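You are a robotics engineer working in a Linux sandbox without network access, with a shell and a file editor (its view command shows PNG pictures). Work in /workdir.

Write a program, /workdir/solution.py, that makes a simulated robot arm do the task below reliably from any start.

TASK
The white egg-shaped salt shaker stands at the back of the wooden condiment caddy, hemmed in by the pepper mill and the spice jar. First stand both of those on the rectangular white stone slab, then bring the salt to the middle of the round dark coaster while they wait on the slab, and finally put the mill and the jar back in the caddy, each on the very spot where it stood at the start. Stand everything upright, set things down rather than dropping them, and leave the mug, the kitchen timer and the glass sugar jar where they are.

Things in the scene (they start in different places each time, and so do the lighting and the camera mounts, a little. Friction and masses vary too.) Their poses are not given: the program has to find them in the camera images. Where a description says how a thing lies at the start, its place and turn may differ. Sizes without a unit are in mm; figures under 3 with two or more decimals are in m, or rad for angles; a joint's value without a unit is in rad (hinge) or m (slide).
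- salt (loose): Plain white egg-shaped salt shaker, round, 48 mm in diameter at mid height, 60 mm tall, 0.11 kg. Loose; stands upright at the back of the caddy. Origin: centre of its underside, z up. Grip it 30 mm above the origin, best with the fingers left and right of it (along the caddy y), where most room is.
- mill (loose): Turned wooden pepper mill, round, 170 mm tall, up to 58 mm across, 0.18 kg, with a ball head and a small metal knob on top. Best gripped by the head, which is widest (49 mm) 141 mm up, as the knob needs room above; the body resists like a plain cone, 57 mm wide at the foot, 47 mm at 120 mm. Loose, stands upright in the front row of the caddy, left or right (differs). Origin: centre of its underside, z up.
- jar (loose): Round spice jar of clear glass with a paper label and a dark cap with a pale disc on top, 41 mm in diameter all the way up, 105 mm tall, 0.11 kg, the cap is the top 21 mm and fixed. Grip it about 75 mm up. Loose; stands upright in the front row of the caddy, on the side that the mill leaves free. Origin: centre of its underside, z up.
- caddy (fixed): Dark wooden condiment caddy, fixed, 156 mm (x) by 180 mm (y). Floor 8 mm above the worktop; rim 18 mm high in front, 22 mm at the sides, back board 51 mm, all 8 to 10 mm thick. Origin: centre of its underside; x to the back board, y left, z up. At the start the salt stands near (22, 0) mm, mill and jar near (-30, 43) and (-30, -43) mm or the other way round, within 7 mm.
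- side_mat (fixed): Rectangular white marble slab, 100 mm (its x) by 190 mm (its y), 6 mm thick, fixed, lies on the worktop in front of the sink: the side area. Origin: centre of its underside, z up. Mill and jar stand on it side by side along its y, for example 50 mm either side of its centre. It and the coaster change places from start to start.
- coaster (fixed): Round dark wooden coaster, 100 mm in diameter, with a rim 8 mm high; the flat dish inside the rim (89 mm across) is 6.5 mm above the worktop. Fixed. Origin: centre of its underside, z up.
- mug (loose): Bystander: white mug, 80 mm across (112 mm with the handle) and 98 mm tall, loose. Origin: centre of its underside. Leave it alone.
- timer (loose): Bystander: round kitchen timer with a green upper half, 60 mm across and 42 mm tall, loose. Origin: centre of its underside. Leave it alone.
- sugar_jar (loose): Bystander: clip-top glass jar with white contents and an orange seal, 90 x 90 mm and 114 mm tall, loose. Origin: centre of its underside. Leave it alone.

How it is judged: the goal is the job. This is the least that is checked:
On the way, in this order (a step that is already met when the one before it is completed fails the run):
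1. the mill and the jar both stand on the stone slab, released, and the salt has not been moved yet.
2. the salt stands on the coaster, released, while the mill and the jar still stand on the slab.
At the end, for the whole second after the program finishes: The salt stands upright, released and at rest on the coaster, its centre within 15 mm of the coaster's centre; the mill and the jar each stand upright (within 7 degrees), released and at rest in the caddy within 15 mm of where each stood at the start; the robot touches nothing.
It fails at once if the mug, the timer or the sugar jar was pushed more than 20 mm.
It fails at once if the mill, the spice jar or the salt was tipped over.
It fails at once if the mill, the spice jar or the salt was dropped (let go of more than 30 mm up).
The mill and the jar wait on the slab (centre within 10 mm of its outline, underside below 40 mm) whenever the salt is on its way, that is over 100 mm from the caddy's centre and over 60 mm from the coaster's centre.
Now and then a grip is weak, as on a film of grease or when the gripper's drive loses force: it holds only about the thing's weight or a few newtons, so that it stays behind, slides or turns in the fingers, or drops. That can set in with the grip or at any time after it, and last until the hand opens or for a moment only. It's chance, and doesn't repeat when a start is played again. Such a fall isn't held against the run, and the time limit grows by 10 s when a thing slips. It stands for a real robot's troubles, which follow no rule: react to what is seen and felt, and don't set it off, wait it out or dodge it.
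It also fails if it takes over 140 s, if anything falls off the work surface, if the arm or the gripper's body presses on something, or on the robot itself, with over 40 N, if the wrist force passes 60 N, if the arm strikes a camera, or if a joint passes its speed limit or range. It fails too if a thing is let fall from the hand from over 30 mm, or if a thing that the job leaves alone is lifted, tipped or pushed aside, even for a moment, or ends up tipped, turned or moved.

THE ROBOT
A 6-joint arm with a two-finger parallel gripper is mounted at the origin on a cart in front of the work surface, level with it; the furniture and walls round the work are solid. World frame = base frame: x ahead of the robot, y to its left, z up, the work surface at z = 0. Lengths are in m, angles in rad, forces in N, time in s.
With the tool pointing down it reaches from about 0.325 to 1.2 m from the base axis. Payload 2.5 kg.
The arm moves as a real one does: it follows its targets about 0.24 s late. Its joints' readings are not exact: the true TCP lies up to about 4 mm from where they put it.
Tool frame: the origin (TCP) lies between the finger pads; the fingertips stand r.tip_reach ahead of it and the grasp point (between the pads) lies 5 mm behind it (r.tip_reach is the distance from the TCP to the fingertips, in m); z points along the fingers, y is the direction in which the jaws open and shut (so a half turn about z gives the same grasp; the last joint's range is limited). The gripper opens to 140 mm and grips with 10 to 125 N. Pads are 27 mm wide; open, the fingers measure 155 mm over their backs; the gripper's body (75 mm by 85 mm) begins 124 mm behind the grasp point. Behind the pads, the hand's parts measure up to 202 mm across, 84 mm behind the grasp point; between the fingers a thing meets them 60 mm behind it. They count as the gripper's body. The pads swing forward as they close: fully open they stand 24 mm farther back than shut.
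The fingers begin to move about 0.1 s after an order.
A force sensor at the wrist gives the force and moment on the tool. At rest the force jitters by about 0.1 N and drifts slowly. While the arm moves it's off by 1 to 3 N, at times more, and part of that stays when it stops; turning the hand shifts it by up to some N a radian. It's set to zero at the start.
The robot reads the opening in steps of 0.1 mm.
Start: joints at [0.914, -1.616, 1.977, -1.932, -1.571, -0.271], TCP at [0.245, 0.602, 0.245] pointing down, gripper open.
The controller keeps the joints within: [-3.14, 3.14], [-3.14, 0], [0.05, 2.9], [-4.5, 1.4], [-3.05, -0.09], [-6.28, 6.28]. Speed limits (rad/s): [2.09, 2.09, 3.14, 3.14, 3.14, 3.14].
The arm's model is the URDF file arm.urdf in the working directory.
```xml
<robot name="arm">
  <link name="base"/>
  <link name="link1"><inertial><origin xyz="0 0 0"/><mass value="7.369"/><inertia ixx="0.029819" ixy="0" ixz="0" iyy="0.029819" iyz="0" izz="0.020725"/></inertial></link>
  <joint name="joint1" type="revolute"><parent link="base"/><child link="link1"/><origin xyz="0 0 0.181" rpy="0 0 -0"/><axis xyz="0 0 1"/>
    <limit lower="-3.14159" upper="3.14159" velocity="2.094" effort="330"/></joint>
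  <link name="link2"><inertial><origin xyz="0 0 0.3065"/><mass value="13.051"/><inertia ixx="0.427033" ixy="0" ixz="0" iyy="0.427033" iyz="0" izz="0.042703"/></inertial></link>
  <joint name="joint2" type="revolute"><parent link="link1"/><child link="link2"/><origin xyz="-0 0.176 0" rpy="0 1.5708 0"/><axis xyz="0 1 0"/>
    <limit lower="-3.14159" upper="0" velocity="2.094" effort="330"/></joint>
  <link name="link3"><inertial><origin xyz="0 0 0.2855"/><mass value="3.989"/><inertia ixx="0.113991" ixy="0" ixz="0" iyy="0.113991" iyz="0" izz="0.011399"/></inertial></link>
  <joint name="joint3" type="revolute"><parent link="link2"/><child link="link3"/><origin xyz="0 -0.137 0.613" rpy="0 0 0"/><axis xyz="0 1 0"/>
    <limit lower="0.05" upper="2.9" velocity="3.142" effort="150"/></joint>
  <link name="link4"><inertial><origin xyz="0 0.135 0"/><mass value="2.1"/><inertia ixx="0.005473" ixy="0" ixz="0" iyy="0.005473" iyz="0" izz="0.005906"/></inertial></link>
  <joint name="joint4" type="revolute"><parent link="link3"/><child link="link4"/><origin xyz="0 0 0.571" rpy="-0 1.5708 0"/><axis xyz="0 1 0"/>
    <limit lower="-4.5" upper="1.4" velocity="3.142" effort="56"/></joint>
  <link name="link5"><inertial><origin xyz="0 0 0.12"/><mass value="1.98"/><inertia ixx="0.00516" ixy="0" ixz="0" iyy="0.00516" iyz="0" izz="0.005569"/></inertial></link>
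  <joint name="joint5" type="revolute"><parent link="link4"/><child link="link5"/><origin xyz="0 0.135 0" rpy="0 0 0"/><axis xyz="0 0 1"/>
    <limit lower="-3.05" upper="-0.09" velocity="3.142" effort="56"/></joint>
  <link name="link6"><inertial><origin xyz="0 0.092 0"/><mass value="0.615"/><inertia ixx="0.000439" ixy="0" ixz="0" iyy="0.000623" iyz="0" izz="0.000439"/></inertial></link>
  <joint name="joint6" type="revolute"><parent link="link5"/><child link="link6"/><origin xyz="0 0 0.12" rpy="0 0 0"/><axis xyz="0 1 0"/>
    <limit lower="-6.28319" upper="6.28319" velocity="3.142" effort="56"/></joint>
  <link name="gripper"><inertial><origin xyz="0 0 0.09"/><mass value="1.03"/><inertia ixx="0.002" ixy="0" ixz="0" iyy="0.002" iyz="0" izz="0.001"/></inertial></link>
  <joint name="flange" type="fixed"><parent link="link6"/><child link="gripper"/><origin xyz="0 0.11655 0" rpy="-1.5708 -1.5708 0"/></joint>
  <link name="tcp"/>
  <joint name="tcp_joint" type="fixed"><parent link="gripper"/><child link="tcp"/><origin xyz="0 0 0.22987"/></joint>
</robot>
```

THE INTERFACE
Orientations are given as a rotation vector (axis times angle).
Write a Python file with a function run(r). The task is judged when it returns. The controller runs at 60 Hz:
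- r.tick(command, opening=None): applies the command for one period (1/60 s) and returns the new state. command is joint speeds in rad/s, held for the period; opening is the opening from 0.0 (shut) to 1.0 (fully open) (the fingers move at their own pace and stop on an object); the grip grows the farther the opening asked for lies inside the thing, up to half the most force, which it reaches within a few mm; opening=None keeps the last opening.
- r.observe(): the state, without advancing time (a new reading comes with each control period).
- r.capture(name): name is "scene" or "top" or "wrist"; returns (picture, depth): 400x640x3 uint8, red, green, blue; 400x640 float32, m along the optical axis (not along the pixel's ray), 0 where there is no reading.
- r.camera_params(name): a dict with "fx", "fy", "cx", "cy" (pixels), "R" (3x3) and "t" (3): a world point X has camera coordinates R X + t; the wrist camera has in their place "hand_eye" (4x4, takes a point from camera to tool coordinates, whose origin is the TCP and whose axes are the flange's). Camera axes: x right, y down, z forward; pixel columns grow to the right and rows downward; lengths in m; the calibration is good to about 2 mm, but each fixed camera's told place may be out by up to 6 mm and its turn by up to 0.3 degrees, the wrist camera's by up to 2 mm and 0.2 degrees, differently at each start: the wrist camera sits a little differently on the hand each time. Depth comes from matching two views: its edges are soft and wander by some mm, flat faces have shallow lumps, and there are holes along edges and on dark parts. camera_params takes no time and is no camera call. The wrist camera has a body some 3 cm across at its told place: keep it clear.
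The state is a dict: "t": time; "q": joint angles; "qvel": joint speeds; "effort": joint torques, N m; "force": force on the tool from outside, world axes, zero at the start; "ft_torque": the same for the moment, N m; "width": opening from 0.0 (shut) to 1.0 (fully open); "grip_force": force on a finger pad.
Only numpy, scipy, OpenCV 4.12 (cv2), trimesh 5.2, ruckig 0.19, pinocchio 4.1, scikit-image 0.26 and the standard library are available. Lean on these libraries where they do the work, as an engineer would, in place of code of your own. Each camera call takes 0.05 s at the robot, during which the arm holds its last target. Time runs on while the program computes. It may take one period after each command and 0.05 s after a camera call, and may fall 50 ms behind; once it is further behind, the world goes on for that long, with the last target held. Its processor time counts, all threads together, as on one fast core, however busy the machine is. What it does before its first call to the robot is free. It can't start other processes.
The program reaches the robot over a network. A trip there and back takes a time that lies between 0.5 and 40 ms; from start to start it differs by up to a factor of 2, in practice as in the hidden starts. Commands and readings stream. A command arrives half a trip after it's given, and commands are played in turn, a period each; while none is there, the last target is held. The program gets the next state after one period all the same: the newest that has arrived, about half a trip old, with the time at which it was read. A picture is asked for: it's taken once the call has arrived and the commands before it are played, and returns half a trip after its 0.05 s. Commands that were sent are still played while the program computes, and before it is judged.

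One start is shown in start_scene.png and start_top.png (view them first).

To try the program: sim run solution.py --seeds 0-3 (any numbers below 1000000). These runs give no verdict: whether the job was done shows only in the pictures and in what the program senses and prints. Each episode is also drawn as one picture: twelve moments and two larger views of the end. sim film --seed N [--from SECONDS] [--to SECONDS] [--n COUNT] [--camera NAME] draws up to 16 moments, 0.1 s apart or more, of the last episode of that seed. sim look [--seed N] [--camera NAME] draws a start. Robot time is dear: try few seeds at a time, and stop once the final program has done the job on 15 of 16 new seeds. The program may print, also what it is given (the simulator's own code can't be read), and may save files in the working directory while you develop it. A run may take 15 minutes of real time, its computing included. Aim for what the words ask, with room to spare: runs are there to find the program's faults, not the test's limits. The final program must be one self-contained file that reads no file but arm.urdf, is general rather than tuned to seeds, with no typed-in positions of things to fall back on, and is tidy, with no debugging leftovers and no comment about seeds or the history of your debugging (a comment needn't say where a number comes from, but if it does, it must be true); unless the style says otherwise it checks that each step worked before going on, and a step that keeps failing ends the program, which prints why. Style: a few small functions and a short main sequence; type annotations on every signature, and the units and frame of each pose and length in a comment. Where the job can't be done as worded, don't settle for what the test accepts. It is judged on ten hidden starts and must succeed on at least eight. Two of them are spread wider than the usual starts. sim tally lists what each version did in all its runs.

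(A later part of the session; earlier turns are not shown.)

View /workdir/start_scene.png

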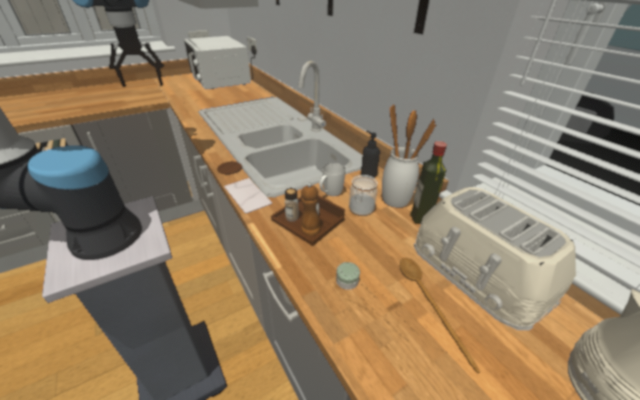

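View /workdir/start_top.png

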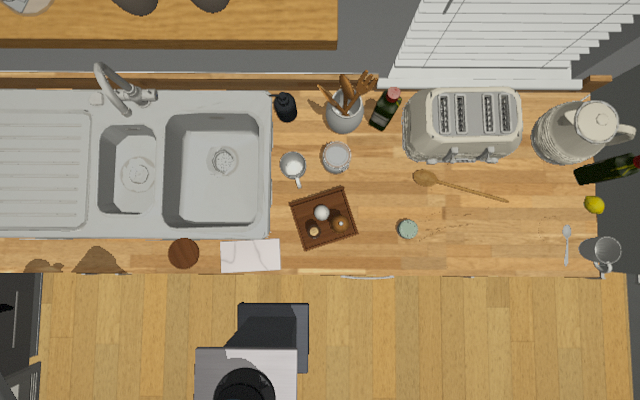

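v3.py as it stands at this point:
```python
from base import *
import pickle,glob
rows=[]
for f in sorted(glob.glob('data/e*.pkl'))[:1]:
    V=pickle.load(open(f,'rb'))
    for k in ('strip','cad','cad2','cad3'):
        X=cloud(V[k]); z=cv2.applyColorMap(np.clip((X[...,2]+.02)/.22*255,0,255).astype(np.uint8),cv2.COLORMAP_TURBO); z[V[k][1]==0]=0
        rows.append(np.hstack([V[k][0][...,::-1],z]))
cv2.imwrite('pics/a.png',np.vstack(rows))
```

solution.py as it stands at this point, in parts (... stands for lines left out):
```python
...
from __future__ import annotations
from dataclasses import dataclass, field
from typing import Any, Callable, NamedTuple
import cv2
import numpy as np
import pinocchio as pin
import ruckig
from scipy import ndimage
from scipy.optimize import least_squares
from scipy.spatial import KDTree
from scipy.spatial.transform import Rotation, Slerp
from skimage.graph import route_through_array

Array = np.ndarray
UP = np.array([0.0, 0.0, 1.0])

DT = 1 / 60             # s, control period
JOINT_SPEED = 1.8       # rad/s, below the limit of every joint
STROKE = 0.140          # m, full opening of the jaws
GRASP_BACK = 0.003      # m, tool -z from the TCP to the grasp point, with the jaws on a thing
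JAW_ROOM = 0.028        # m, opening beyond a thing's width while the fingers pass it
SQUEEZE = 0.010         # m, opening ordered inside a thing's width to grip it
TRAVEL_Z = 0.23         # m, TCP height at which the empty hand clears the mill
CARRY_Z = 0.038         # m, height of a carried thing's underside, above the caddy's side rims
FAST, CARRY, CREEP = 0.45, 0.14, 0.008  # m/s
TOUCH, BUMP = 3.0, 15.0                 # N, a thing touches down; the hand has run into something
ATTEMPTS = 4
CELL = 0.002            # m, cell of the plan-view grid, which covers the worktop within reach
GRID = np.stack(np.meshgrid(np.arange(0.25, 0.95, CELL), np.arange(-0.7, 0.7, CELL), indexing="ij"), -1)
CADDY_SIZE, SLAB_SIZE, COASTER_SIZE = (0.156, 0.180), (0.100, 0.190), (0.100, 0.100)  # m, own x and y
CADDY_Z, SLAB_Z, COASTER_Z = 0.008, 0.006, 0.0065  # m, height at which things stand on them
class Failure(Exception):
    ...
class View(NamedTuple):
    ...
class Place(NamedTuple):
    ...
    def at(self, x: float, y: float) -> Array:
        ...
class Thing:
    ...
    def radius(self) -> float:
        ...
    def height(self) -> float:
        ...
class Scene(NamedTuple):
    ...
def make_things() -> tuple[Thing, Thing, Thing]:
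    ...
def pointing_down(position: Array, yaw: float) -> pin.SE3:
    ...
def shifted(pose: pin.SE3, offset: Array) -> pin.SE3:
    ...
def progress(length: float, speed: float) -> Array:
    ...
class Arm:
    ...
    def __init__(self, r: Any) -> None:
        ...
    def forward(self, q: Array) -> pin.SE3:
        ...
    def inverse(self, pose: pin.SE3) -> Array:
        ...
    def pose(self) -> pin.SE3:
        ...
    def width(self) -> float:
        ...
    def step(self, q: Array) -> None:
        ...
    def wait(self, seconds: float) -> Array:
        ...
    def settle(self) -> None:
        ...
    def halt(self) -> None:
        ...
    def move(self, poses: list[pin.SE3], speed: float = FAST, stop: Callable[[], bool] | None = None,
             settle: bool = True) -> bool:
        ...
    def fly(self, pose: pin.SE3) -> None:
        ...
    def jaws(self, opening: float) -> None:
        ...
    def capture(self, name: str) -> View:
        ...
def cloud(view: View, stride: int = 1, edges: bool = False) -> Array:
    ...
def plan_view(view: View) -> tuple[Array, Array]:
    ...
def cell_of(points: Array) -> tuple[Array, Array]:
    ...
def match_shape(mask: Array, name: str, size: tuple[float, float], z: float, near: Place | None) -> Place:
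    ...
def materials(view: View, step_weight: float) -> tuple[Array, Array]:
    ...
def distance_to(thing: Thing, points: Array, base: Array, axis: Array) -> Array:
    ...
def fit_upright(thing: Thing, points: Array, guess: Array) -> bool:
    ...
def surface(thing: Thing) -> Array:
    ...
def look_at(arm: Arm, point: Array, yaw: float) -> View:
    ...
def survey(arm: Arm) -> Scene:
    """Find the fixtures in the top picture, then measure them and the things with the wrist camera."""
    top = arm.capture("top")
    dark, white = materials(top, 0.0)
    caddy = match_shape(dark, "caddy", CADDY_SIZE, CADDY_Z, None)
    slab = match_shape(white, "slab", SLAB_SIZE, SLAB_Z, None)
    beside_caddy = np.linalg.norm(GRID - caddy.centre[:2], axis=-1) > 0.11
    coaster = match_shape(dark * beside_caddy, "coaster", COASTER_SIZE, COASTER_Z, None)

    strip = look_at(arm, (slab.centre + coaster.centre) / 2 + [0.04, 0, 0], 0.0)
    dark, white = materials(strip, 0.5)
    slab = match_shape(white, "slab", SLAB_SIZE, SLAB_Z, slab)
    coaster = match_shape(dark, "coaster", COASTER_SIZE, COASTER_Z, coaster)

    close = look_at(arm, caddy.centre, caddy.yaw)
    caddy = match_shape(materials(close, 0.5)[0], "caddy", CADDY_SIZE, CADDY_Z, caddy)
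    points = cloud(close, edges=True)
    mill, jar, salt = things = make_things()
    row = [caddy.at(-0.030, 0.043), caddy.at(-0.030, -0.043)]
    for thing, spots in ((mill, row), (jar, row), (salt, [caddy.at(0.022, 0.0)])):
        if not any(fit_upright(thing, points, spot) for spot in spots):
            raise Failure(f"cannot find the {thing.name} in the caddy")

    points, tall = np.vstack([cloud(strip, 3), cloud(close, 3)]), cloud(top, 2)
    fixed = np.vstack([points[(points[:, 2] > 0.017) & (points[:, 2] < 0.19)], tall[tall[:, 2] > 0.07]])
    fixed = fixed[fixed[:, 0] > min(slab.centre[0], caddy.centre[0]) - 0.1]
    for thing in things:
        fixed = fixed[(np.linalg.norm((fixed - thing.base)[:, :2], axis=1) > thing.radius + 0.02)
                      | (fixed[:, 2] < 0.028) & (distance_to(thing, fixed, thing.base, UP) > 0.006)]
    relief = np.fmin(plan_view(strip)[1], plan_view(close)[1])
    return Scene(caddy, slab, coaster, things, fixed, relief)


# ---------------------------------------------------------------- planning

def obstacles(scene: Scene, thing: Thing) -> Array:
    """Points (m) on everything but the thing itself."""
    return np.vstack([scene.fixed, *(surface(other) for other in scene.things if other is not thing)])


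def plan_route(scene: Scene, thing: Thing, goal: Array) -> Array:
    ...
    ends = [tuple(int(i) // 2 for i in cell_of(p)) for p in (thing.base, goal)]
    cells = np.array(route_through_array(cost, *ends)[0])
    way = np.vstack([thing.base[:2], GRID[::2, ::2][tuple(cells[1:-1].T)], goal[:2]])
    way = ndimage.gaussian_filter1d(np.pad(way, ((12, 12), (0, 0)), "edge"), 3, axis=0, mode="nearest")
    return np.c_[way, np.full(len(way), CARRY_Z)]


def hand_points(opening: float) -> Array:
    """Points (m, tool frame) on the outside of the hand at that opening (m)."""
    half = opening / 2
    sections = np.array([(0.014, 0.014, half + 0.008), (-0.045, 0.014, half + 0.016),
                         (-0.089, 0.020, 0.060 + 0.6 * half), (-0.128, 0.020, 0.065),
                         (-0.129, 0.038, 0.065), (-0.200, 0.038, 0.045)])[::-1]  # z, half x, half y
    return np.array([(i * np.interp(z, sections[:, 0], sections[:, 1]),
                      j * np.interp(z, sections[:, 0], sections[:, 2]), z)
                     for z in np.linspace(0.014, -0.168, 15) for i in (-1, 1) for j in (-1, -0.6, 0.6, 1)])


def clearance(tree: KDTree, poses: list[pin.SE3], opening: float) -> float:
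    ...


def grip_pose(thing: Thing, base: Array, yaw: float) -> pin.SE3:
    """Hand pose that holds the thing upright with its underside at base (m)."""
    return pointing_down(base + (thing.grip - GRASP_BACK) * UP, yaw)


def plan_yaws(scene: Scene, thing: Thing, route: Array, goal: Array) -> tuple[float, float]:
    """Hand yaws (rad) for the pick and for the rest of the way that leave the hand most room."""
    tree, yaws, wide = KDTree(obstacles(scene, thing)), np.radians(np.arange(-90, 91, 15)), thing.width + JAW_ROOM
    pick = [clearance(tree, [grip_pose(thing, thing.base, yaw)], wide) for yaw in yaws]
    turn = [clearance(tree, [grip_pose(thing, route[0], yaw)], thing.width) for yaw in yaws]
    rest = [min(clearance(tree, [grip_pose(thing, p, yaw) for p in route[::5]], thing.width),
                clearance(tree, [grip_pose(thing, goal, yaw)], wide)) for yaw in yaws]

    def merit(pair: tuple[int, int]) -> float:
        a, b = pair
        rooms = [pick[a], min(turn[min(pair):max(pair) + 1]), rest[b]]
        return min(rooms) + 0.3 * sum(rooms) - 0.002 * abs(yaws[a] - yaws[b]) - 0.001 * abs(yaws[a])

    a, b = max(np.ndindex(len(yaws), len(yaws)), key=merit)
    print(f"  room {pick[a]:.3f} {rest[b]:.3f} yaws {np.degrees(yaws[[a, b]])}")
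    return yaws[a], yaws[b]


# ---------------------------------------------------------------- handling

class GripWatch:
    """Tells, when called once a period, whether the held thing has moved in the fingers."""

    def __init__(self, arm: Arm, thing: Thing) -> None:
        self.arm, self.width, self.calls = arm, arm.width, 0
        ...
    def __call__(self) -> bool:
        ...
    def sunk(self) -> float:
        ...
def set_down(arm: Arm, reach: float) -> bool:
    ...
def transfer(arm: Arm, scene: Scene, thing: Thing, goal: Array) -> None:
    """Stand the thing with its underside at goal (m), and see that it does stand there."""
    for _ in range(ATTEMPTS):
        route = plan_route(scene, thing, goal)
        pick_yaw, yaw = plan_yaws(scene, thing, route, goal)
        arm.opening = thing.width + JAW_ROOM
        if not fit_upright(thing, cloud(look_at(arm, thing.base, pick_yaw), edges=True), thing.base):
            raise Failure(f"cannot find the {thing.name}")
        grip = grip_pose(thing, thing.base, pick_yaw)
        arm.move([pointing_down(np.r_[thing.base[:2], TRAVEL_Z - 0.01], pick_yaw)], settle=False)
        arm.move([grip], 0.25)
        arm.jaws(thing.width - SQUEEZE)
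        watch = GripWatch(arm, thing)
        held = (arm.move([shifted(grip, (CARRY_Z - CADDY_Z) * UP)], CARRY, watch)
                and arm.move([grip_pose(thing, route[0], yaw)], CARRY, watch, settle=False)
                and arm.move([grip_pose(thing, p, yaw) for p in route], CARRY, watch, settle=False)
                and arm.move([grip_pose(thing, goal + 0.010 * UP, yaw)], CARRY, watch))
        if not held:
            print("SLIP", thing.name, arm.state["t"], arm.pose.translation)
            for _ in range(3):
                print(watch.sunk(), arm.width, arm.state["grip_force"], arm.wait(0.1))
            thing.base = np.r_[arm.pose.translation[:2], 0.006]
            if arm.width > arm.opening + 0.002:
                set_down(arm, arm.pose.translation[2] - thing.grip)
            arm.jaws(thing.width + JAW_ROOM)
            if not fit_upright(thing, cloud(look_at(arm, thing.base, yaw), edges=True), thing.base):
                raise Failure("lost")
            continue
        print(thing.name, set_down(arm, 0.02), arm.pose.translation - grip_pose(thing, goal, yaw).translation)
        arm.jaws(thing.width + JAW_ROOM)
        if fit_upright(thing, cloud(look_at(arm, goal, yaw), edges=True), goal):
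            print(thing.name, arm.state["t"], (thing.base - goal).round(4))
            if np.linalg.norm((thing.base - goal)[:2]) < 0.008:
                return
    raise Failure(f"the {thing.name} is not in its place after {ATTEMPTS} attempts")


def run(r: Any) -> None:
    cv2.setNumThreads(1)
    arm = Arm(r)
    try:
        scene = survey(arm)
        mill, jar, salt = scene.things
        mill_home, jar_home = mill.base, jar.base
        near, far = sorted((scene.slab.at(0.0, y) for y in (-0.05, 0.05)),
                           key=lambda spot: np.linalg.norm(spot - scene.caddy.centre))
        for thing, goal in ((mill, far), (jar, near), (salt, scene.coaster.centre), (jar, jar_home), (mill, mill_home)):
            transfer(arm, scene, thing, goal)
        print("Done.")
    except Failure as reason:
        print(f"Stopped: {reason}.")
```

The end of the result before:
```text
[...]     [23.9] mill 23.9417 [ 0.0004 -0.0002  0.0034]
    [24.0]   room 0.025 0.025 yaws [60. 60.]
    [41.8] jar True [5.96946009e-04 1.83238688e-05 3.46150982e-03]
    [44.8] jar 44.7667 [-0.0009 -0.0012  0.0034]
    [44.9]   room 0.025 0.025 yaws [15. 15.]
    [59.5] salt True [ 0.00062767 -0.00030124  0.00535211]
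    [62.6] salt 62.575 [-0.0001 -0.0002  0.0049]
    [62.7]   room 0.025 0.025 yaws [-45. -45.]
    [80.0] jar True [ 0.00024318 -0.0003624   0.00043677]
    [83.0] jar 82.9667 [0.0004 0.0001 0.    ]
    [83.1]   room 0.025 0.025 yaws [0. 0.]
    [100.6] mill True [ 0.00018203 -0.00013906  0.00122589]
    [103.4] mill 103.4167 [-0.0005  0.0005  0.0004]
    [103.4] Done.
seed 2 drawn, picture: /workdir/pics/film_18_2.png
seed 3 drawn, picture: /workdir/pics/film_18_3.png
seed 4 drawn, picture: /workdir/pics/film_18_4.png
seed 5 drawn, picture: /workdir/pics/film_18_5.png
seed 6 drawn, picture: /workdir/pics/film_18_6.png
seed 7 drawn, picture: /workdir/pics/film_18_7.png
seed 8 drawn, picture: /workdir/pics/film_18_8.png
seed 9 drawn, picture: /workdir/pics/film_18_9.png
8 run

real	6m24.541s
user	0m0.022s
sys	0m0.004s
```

```bash
cd /workdir; python - <<'E'
s=open('solution.py').read()
def rep(a,b):
    global s
    assert a in s,a
    s=s.replace(a,b)
a=s.index('def obstacles'); b=s.index('def hand_points')
s=s[:a]+'''def plan_route(scene: Scene, points: Array, thing: Thing, goal: Array, yaw: float) -> tuple[Array, float]:
    """Smooth way (m) at CARRY_Z to above goal (m), and its cost, for the hand at yaw (rad).

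    It keeps the thing and the finger links off the obstacle points (m), and stays over solid ground.
    """
    links = points[points[:, 2] > CARRY_Z + thing.grip + 0.035]
    reach = np.outer([-0.07, -0.035, 0.035, 0.07], pointing_down(goal, yaw).rotation[:, 1])
    free = np.ones(GRID.shape[:2], bool)
    free[cell_of(np.vstack([points[points[:, 2] > CARRY_Z - 0.005], *(links + r for r in reach)]))] = False
    gap = 2 * CELL * ndimage.distance_transform_edt(block_reduce(free, 2, np.min)) - thing.radius
    brink = 2 * CELL * ndimage.distance_transform_edt(~(scene.relief[::2, ::2] < -0.02))
    cost = 1 + 300 * (1 - gap / 0.022).clip(0) ** 2 + 5 * (1 - brink / 0.05).clip(0) ** 2
    cells, total = route_through_array(cost, *(np.array(cell_of(p)) // 2 for p in (thing.base, goal)))
    way = np.vstack([[thing.base[:2]] * 12, GRID[::2, ::2][tuple(np.transpose(cells))], [goal[:2]] * 12])
    return np.c_[ndimage.gaussian_filter1d(way, 3, axis=0, mode="nearest"), np.full(len(way), CARRY_Z)], total


'''+s[b:]
a=s.index('def plan_yaws'); b=s.index('# ---------------------------------------------------------------- handling')
s=s[:a]+'''def plan_carry(scene: Scene, thing: Thing, goal: Array) -> tuple[float, float, Array]:
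    """Hand yaws (rad) for the pick and for the way to goal (m) that leave most room, and that way (m)."""
    points = np.vstack([scene.fixed, *(surface(other) for other in scene.things if other is not thing)])
    tree, yaws, wide = KDTree(points), np.radians(np.arange(-90, 91, 15)), thing.width + JAW_ROOM
    routes, costs = zip(*(plan_route(scene, points, thing, goal, yaw) for yaw in yaws))
    pick = [clearance(tree, [grip_pose(thing, thing.base, yaw)], wide) for yaw in yaws]
    turn = [clearance(tree, [grip_pose(thing, routes[0][0], yaw)], thing.width) for yaw in yaws]
    rest = [min(clearance(tree, [grip_pose(thing, p, yaw) for p in route[::5]], thing.width),
                clearance(tree, [grip_pose(thing, goal, yaw)], wide)) for yaw, route in zip(yaws, routes)]

    def merit(pair: tuple[int, int]) -> float:
        a, b = pair
        rooms = [pick[a], min(turn[min(pair):max(pair) + 1]), rest[b]]
        effort = 0.002 * abs(yaws[a] - yaws[b]) + 0.001 * abs(yaws[a]) + 3e-5 * costs[b]
        return min(rooms) + 0.3 * sum(rooms) - effort

    a, b = max(np.ndindex(len(yaws), len(yaws)), key=merit)
    print(f"  room {pick[a]:.3f} {min(turn[min(a,b):max(a,b)+1]):.3f} {rest[b]:.3f} yaws {np.degrees(yaws[[a, b]])} {costs[b]:.0f}")
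    return yaws[a], yaws[b], routes[b]


'''+s[b:]
rep('''        route = plan_route(scene, thing, goal)
        pick_yaw, yaw = plan_yaws(scene, thing, route, goal)
''','''        pick_yaw, yaw, route = plan_carry(scene, thing, goal)
''')
rep('import route_through_array\n','import route_through_array\nfrom skimage.measure import block_reduce\n')
rep('tall[tall[:, 2] > 0.07]','tall[np.abs(tall[:, 2] - 0.24) < 0.17]')
rep('scene.slab.at(0.0, y)','scene.slab.at(-0.008, y)')
open('solution.py','w').write(s)
E
cat > t3.py <<'E'
from solution import *
import solution,pickle,glob,time,sys,builtins
cv2.setNumThreads(1)
solution.print=lambda *a: builtins.print(*a) if 'room' in a[0] else None
ims=[]
for f in sorted(glob.glob('data/v*.pkl'))[-8:]:
    V=pickle.load(open(f,'rb')); it=iter([View(v[1],v[2],v[3],pin.SE3(v[4])) for v in V])
    class A:
        def capture(s,n): return next(it)
    solution.look_at=lambda *a: next(it)
    s=survey(A()); print(f,[x.base.round(4) for x in s.things])
    im=cv2.applyColorMap(np.clip((np.nan_to_num(s.relief,nan=.05)+.03)/.1*255,0,255).astype('u1'),cv2.COLORMAP_BONE)
    im[cell_of(s.fixed)]=(0,160,255); im[cell_of(s.fixed[s.fixed[:,2]>.033])]=(0,0,255)
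    near, far = sorted((s.slab.at(-.008, y) for y in (-0.05, 0.05)),key=lambda spot: np.linalg.norm(spot - s.caddy.centre))
    m,j,sa=s.things; mh,jh=m.base,j.base
    for (th,g),c in zip(((m,far),(j,near),(sa,s.coaster.centre),(j,jh),(m,mh)),((255,0,0),(0,255,0),(255,0,255),(0,120,0),(120,0,0))):
        t=time.time(); a,b,r=plan_carry(s,th,g); dt=time.time()-t; th.base=g; im[cell_of(r)]=c
    print(dt); ims.append(cv2.resize(im[30:300,60:560][::-1,::-1],None,fx=1.8,fy=1.8,interpolation=0))
cv2.imwrite('pics/a.png',np.hstack([np.vstack(ims[:4]),np.vstack(ims[4:])]))
E
python t3.py
```

View /workdir/pics/a.png

```text
data/v14359.503.pkl [array([ 0.5444, -0.2988,  0.0096]), array([ 0.5036, -0.3714,  0.0097]), array([ 0.5738, -0.3556,  0.01  ])]
  room 0.025 0.025 0.025 yaws [0. 0.] 143
  room 0.025 0.025 0.025 yaws [45. 45.] 83
  room 0.025 0.020 0.020 yaws [-30.   0.] 237
  room 0.025 0.025 0.025 yaws [-45. -45.] 83
  room 0.025 0.025 0.025 yaws [0. 0.] 93
0.14548301696777344
data/v14359.532.pkl [array([ 0.5769, -0.4045,  0.0109]), array([ 0.546 , -0.3178,  0.011 ]), array([ 0.6089, -0.3436,  0.0114])]
  room 0.025 0.025 0.025 yaws [0. 0.] 151
  room 0.025 0.025 0.025 yaws [-45. -45.] 71
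  room 0.025 0.025 0.025 yaws [15. 15.] 204
  room 0.025 0.025 0.025 yaws [-45. -45.] 71
  room 0.025 0.025 0.025 yaws [0. 0.] 125
0.17216134071350098
data/v14359.581.pkl [array([ 0.5482, -0.3176,  0.0101]), array([ 0.5267, -0.4042,  0.0101]), array([ 0.5881, -0.3771,  0.0107])]
  room 0.025 0.025 0.025 yaws [0. 0.] 105
  room 0.025 0.025 0.025 yaws [45. 45.] 95
  room 0.025 0.025 0.025 yaws [-15.   0.] 225
  room 0.025 0.025 0.025 yaws [45. 45.] 95
  room 0.025 0.025 0.025 yaws [0. 0.] 101
0.1610403060913086
data/v14488.366.pkl [array([ 0.5738, -0.2234,  0.0128]), array([ 0.6124, -0.3047,  0.0133]), array([ 0.6439, -0.2373,  0.0139])]
  room 0.025 0.025 0.025 yaws [0. 0.] 144
  room 0.025 0.025 0.025 yaws [45. 45.] 138
  room 0.009 0.025 0.023 yaws [15. 15.] 71
  room 0.025 0.025 0.025 yaws [-45. -45.] 143
  room 0.025 0.025 0.025 yaws [0. 0.] 153
0.21775054931640625
data/v14495.223.pkl [array([ 0.5873, -0.2048,  0.0112]), array([ 0.5842, -0.2948,  0.0117]), array([ 0.6366, -0.2501,  0.012 ])]
  room 0.025 0.025 0.025 yaws [0. 0.] 87
  room 0.025 0.025 0.025 yaws [60. 60.] 71
  room 0.025 0.025 0.025 yaws [0. 0.] 181
  room 0.025 0.025 0.025 yaws [-45. -45.] 71
  room 0.025 0.025 0.025 yaws [0. 0.] 75
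0.13793158531188965
data/v14496.426.pkl [array([ 0.5508, -0.2904,  0.0103]), array([ 0.5562, -0.3758,  0.0104]), array([ 0.604 , -0.3226,  0.0106])]
  room 0.025 0.025 0.025 yaws [0. 0.] 234
  room 0.025 0.025 0.025 yaws [45. 45.] 147
  room 0.025 0.025 0.025 yaws [0. 0.] 93
  room 0.025 0.025 0.025 yaws [-45. -45.] 152
  room 0.025 0.025 0.025 yaws [0. 0.] 164
0.21799564361572266
data/v14519.939.pkl [array([ 0.4805, -0.3644,  0.011 ]), array([ 0.4866, -0.452 ,  0.0117]), array([ 0.5349, -0.3998,  0.0119])]
  room 0.025 0.025 0.025 yaws [0. 0.] 198
  room 0.025 0.025 0.025 yaws [60. 60.] 164
  room 0.025 0.025 0.025 yaws [15. 15.] 104
  room 0.025 0.025 0.025 yaws [-45. -45.] 171
  room 0.025 0.025 0.025 yaws [0. 0.] 184
0.22596144676208496
Traceback (most recent call last):
  File "/workdir/t3.py", line 19, in <module>
    cv2.imwrite('pics/a.png',np.hstack([np.vstack(ims[:4]),np.vstack(ims[4:])]))
                             ~~~~~~~~~^^^^^^^^^^^^^^^^^^^^^^^^^^^^^^^^^^^^^^^^^
ValueError: all the input array dimensions except for the concatenation axis must match exactly, but along dimension 0, the array at index 0 has size 1944 and the array at index 1 has size 1458
```

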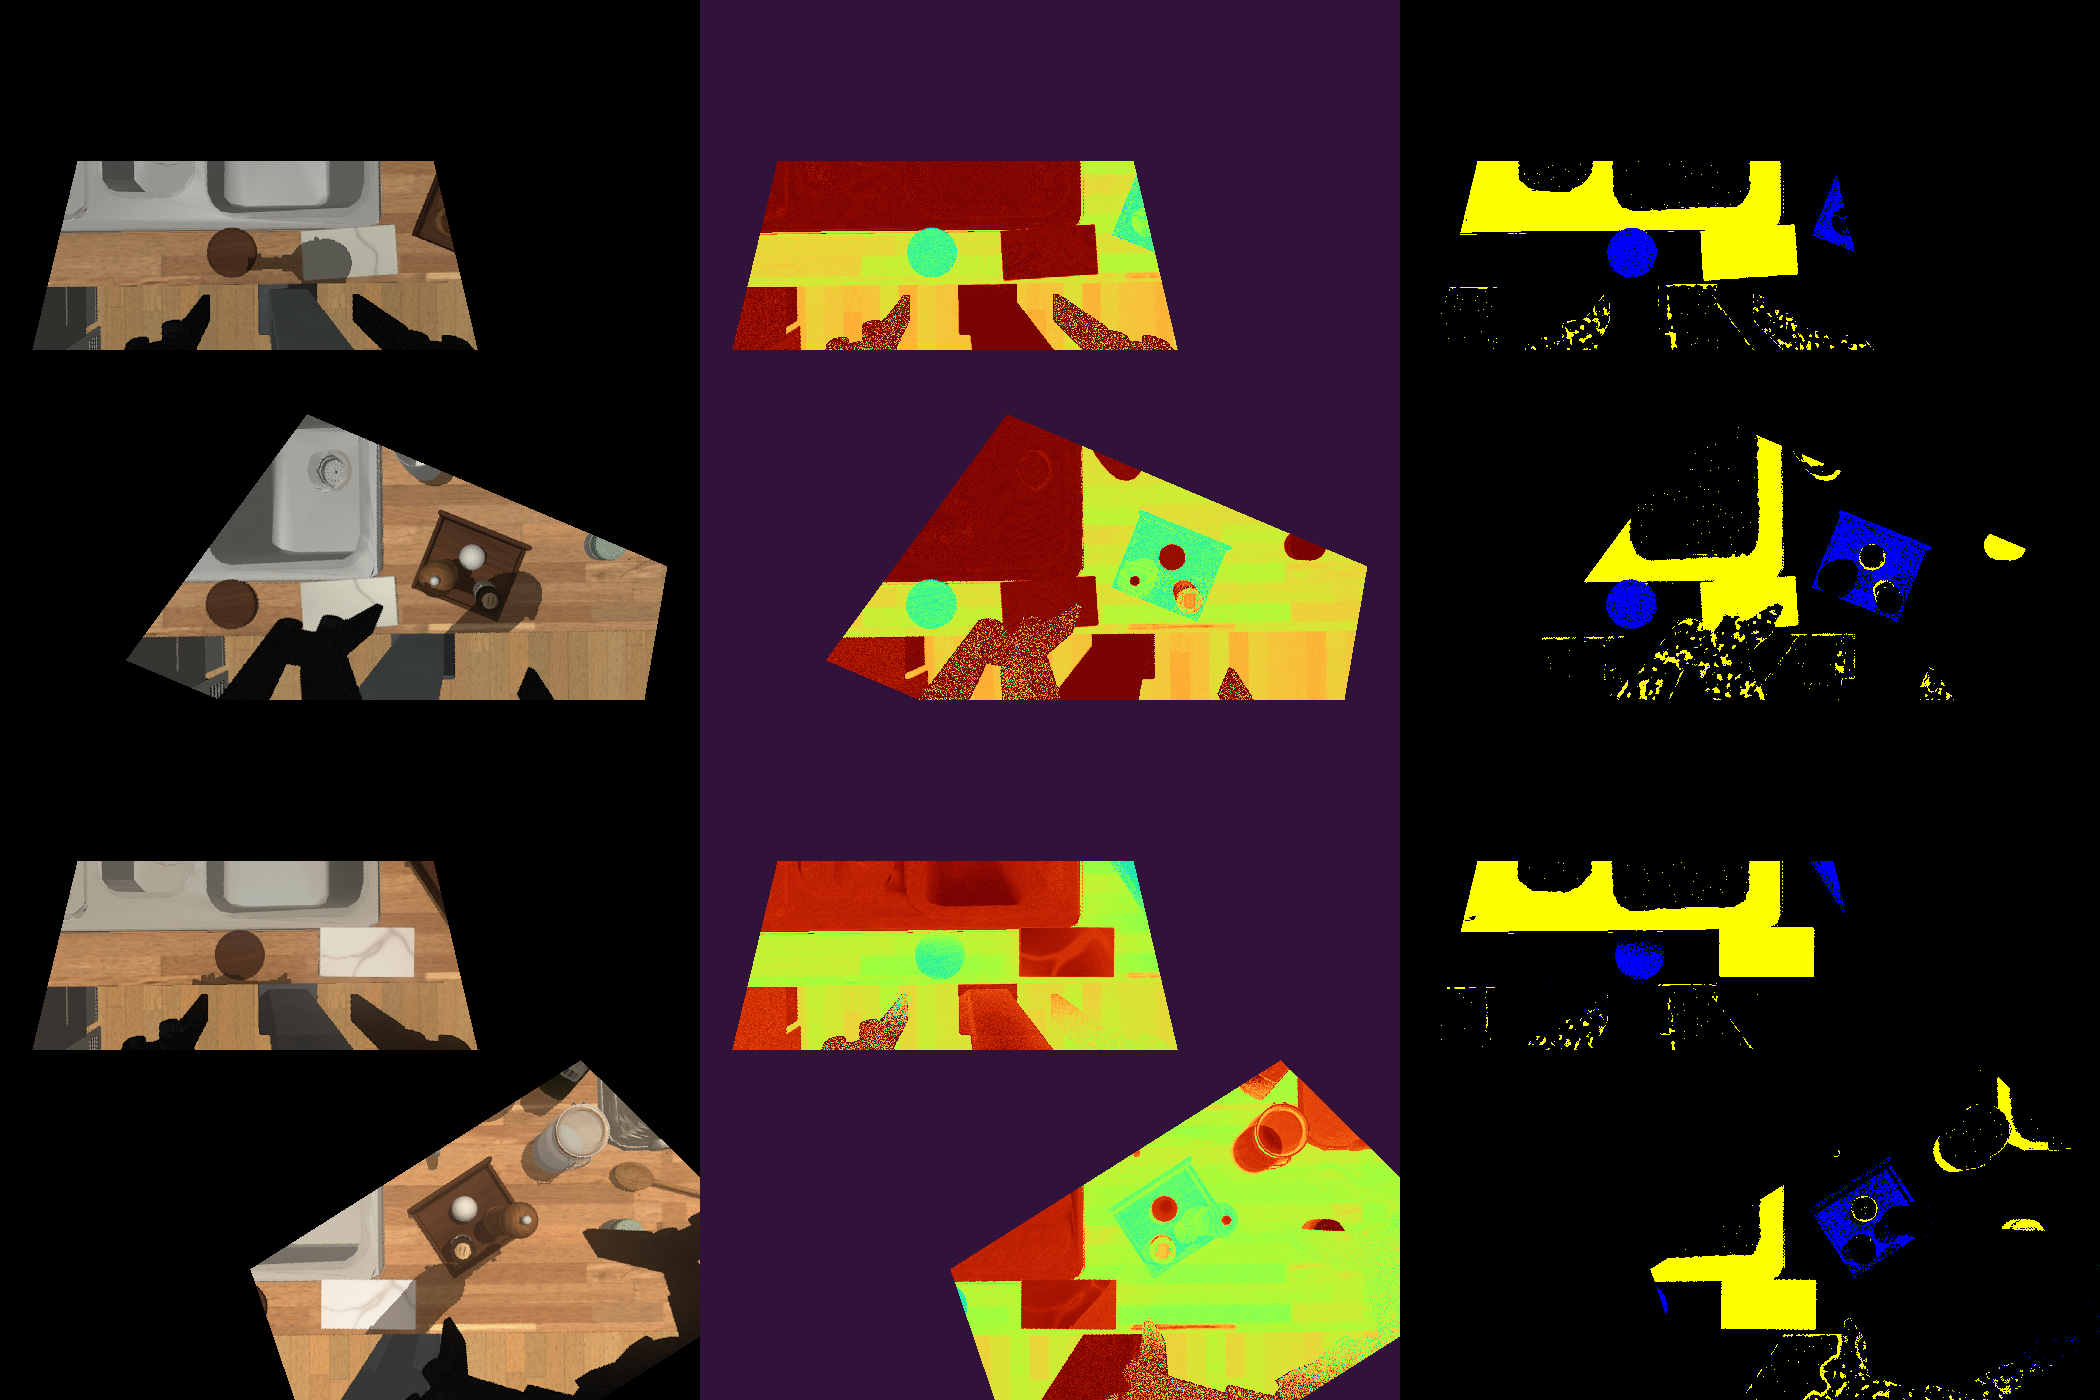

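```bash
cd /workdir; sed -i 's/^cv2.imwrite/ims=(ims+[ims[0]*0]*8)[:8]\ncv2.imwrite/' t3.py; python t3.py >/dev/null
```

View /workdir/pics/a.png

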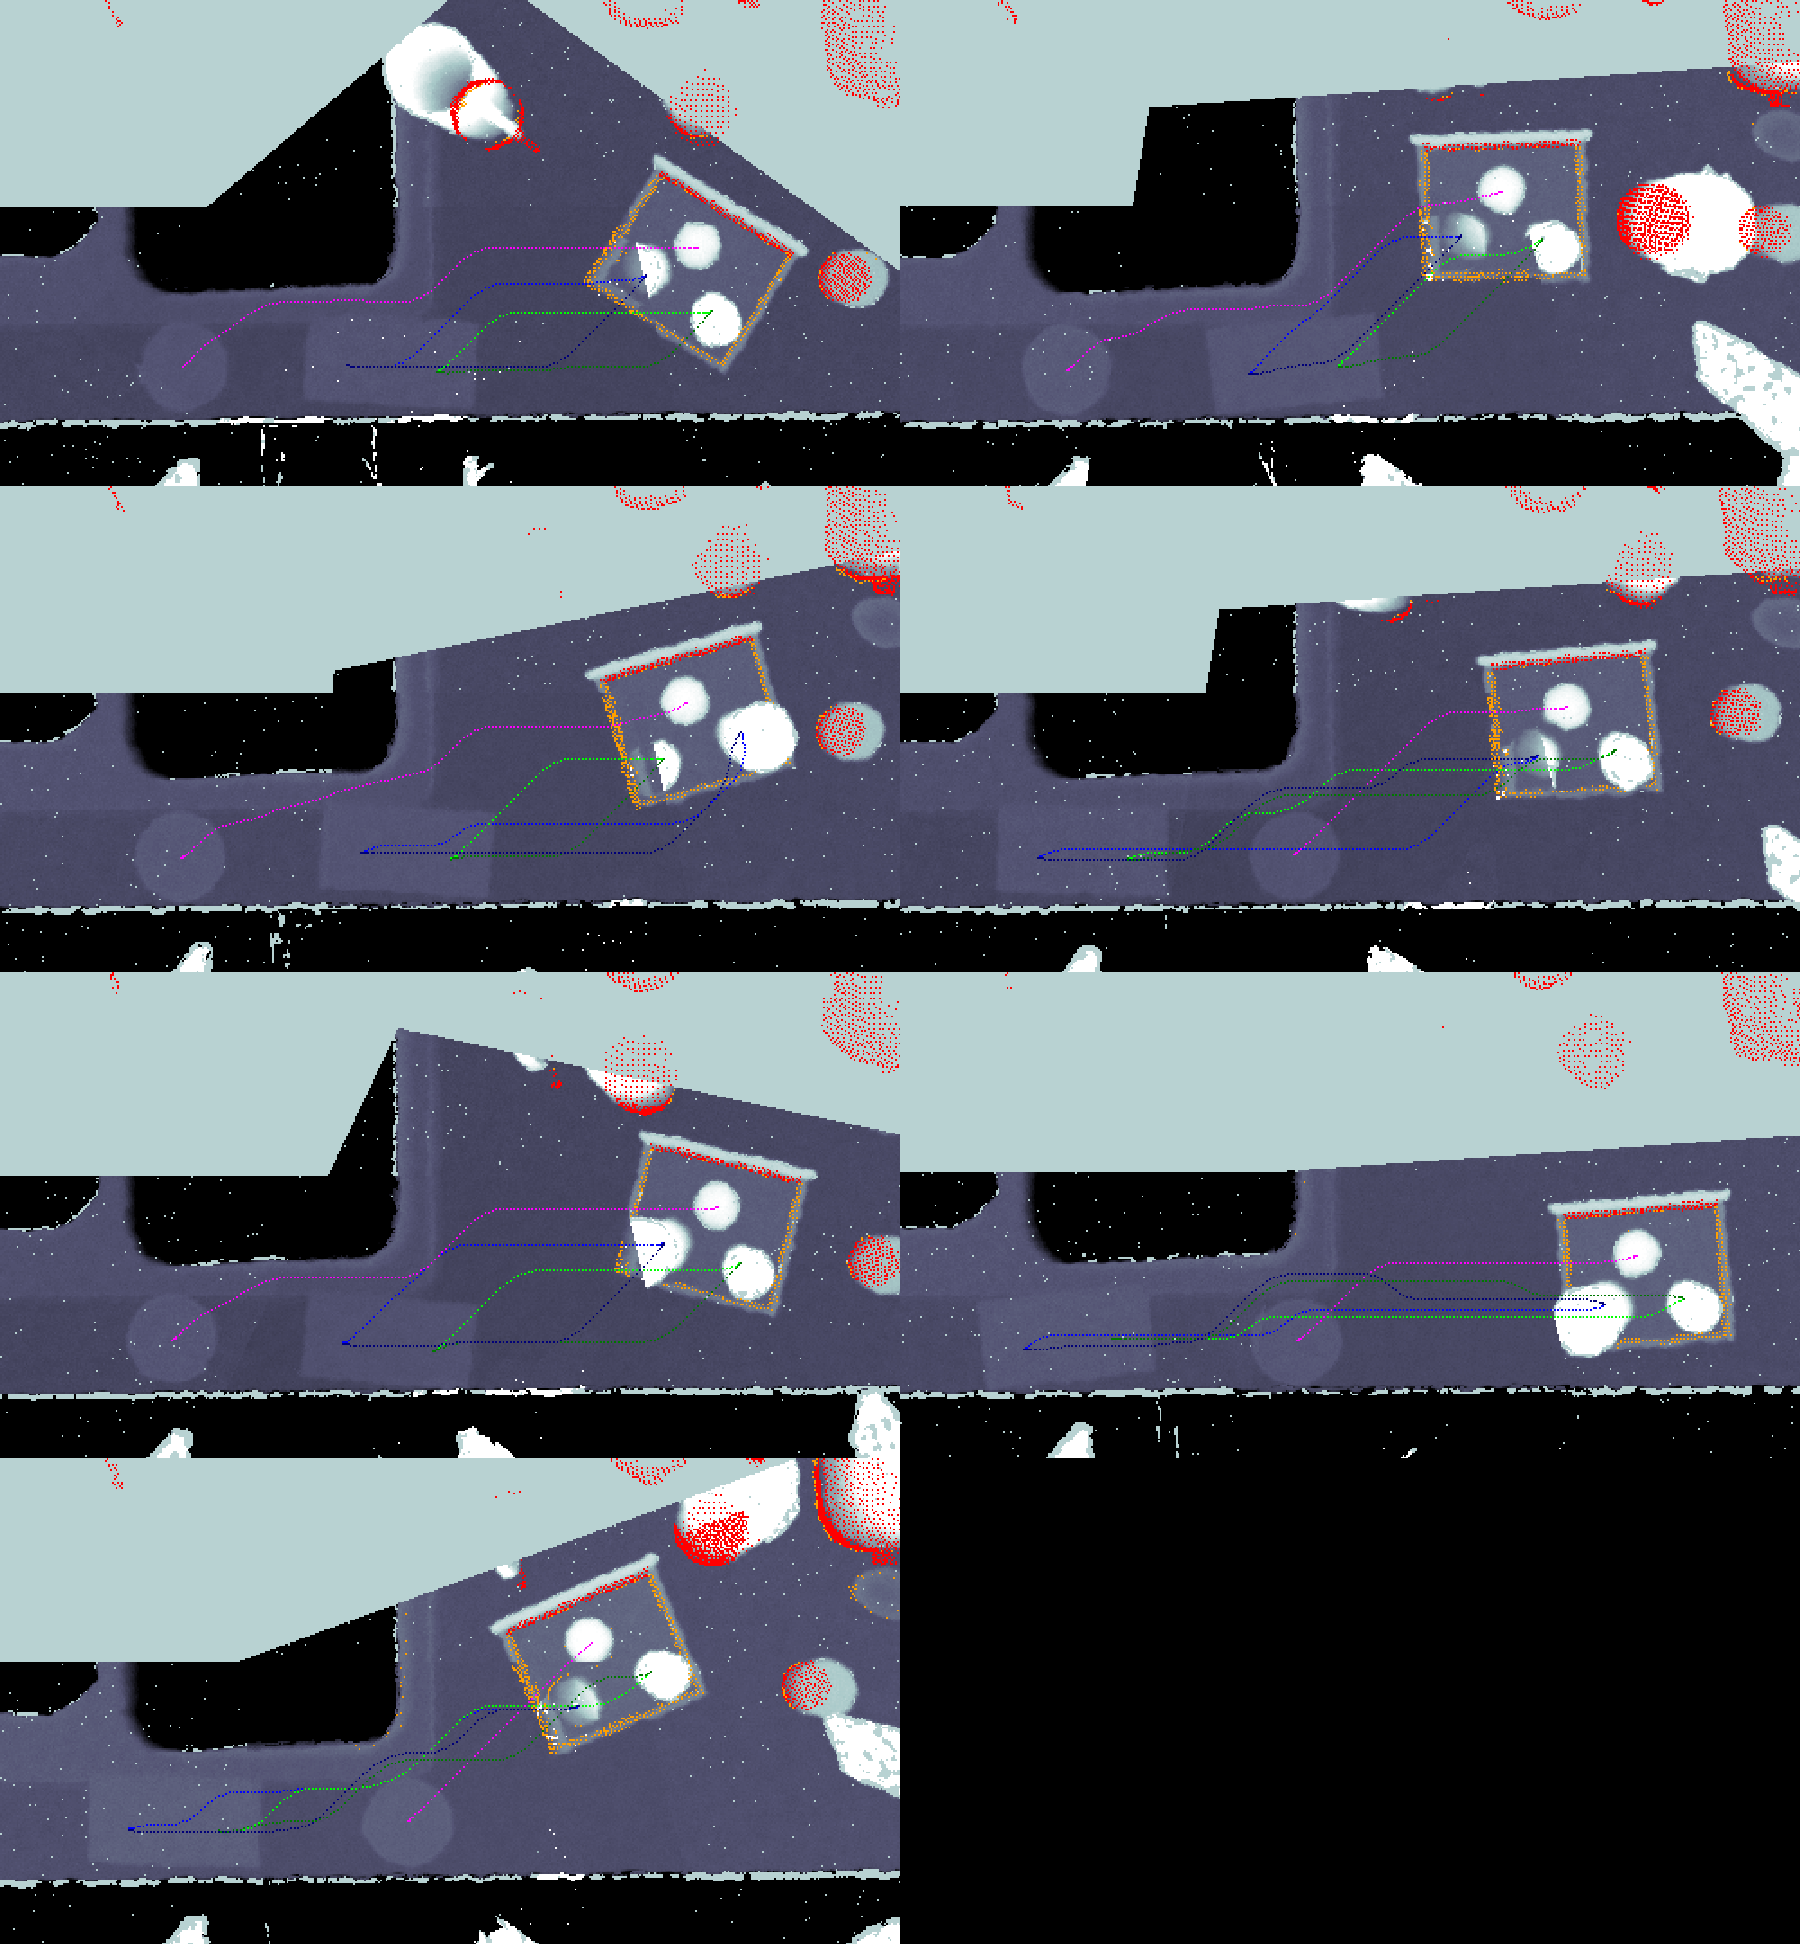

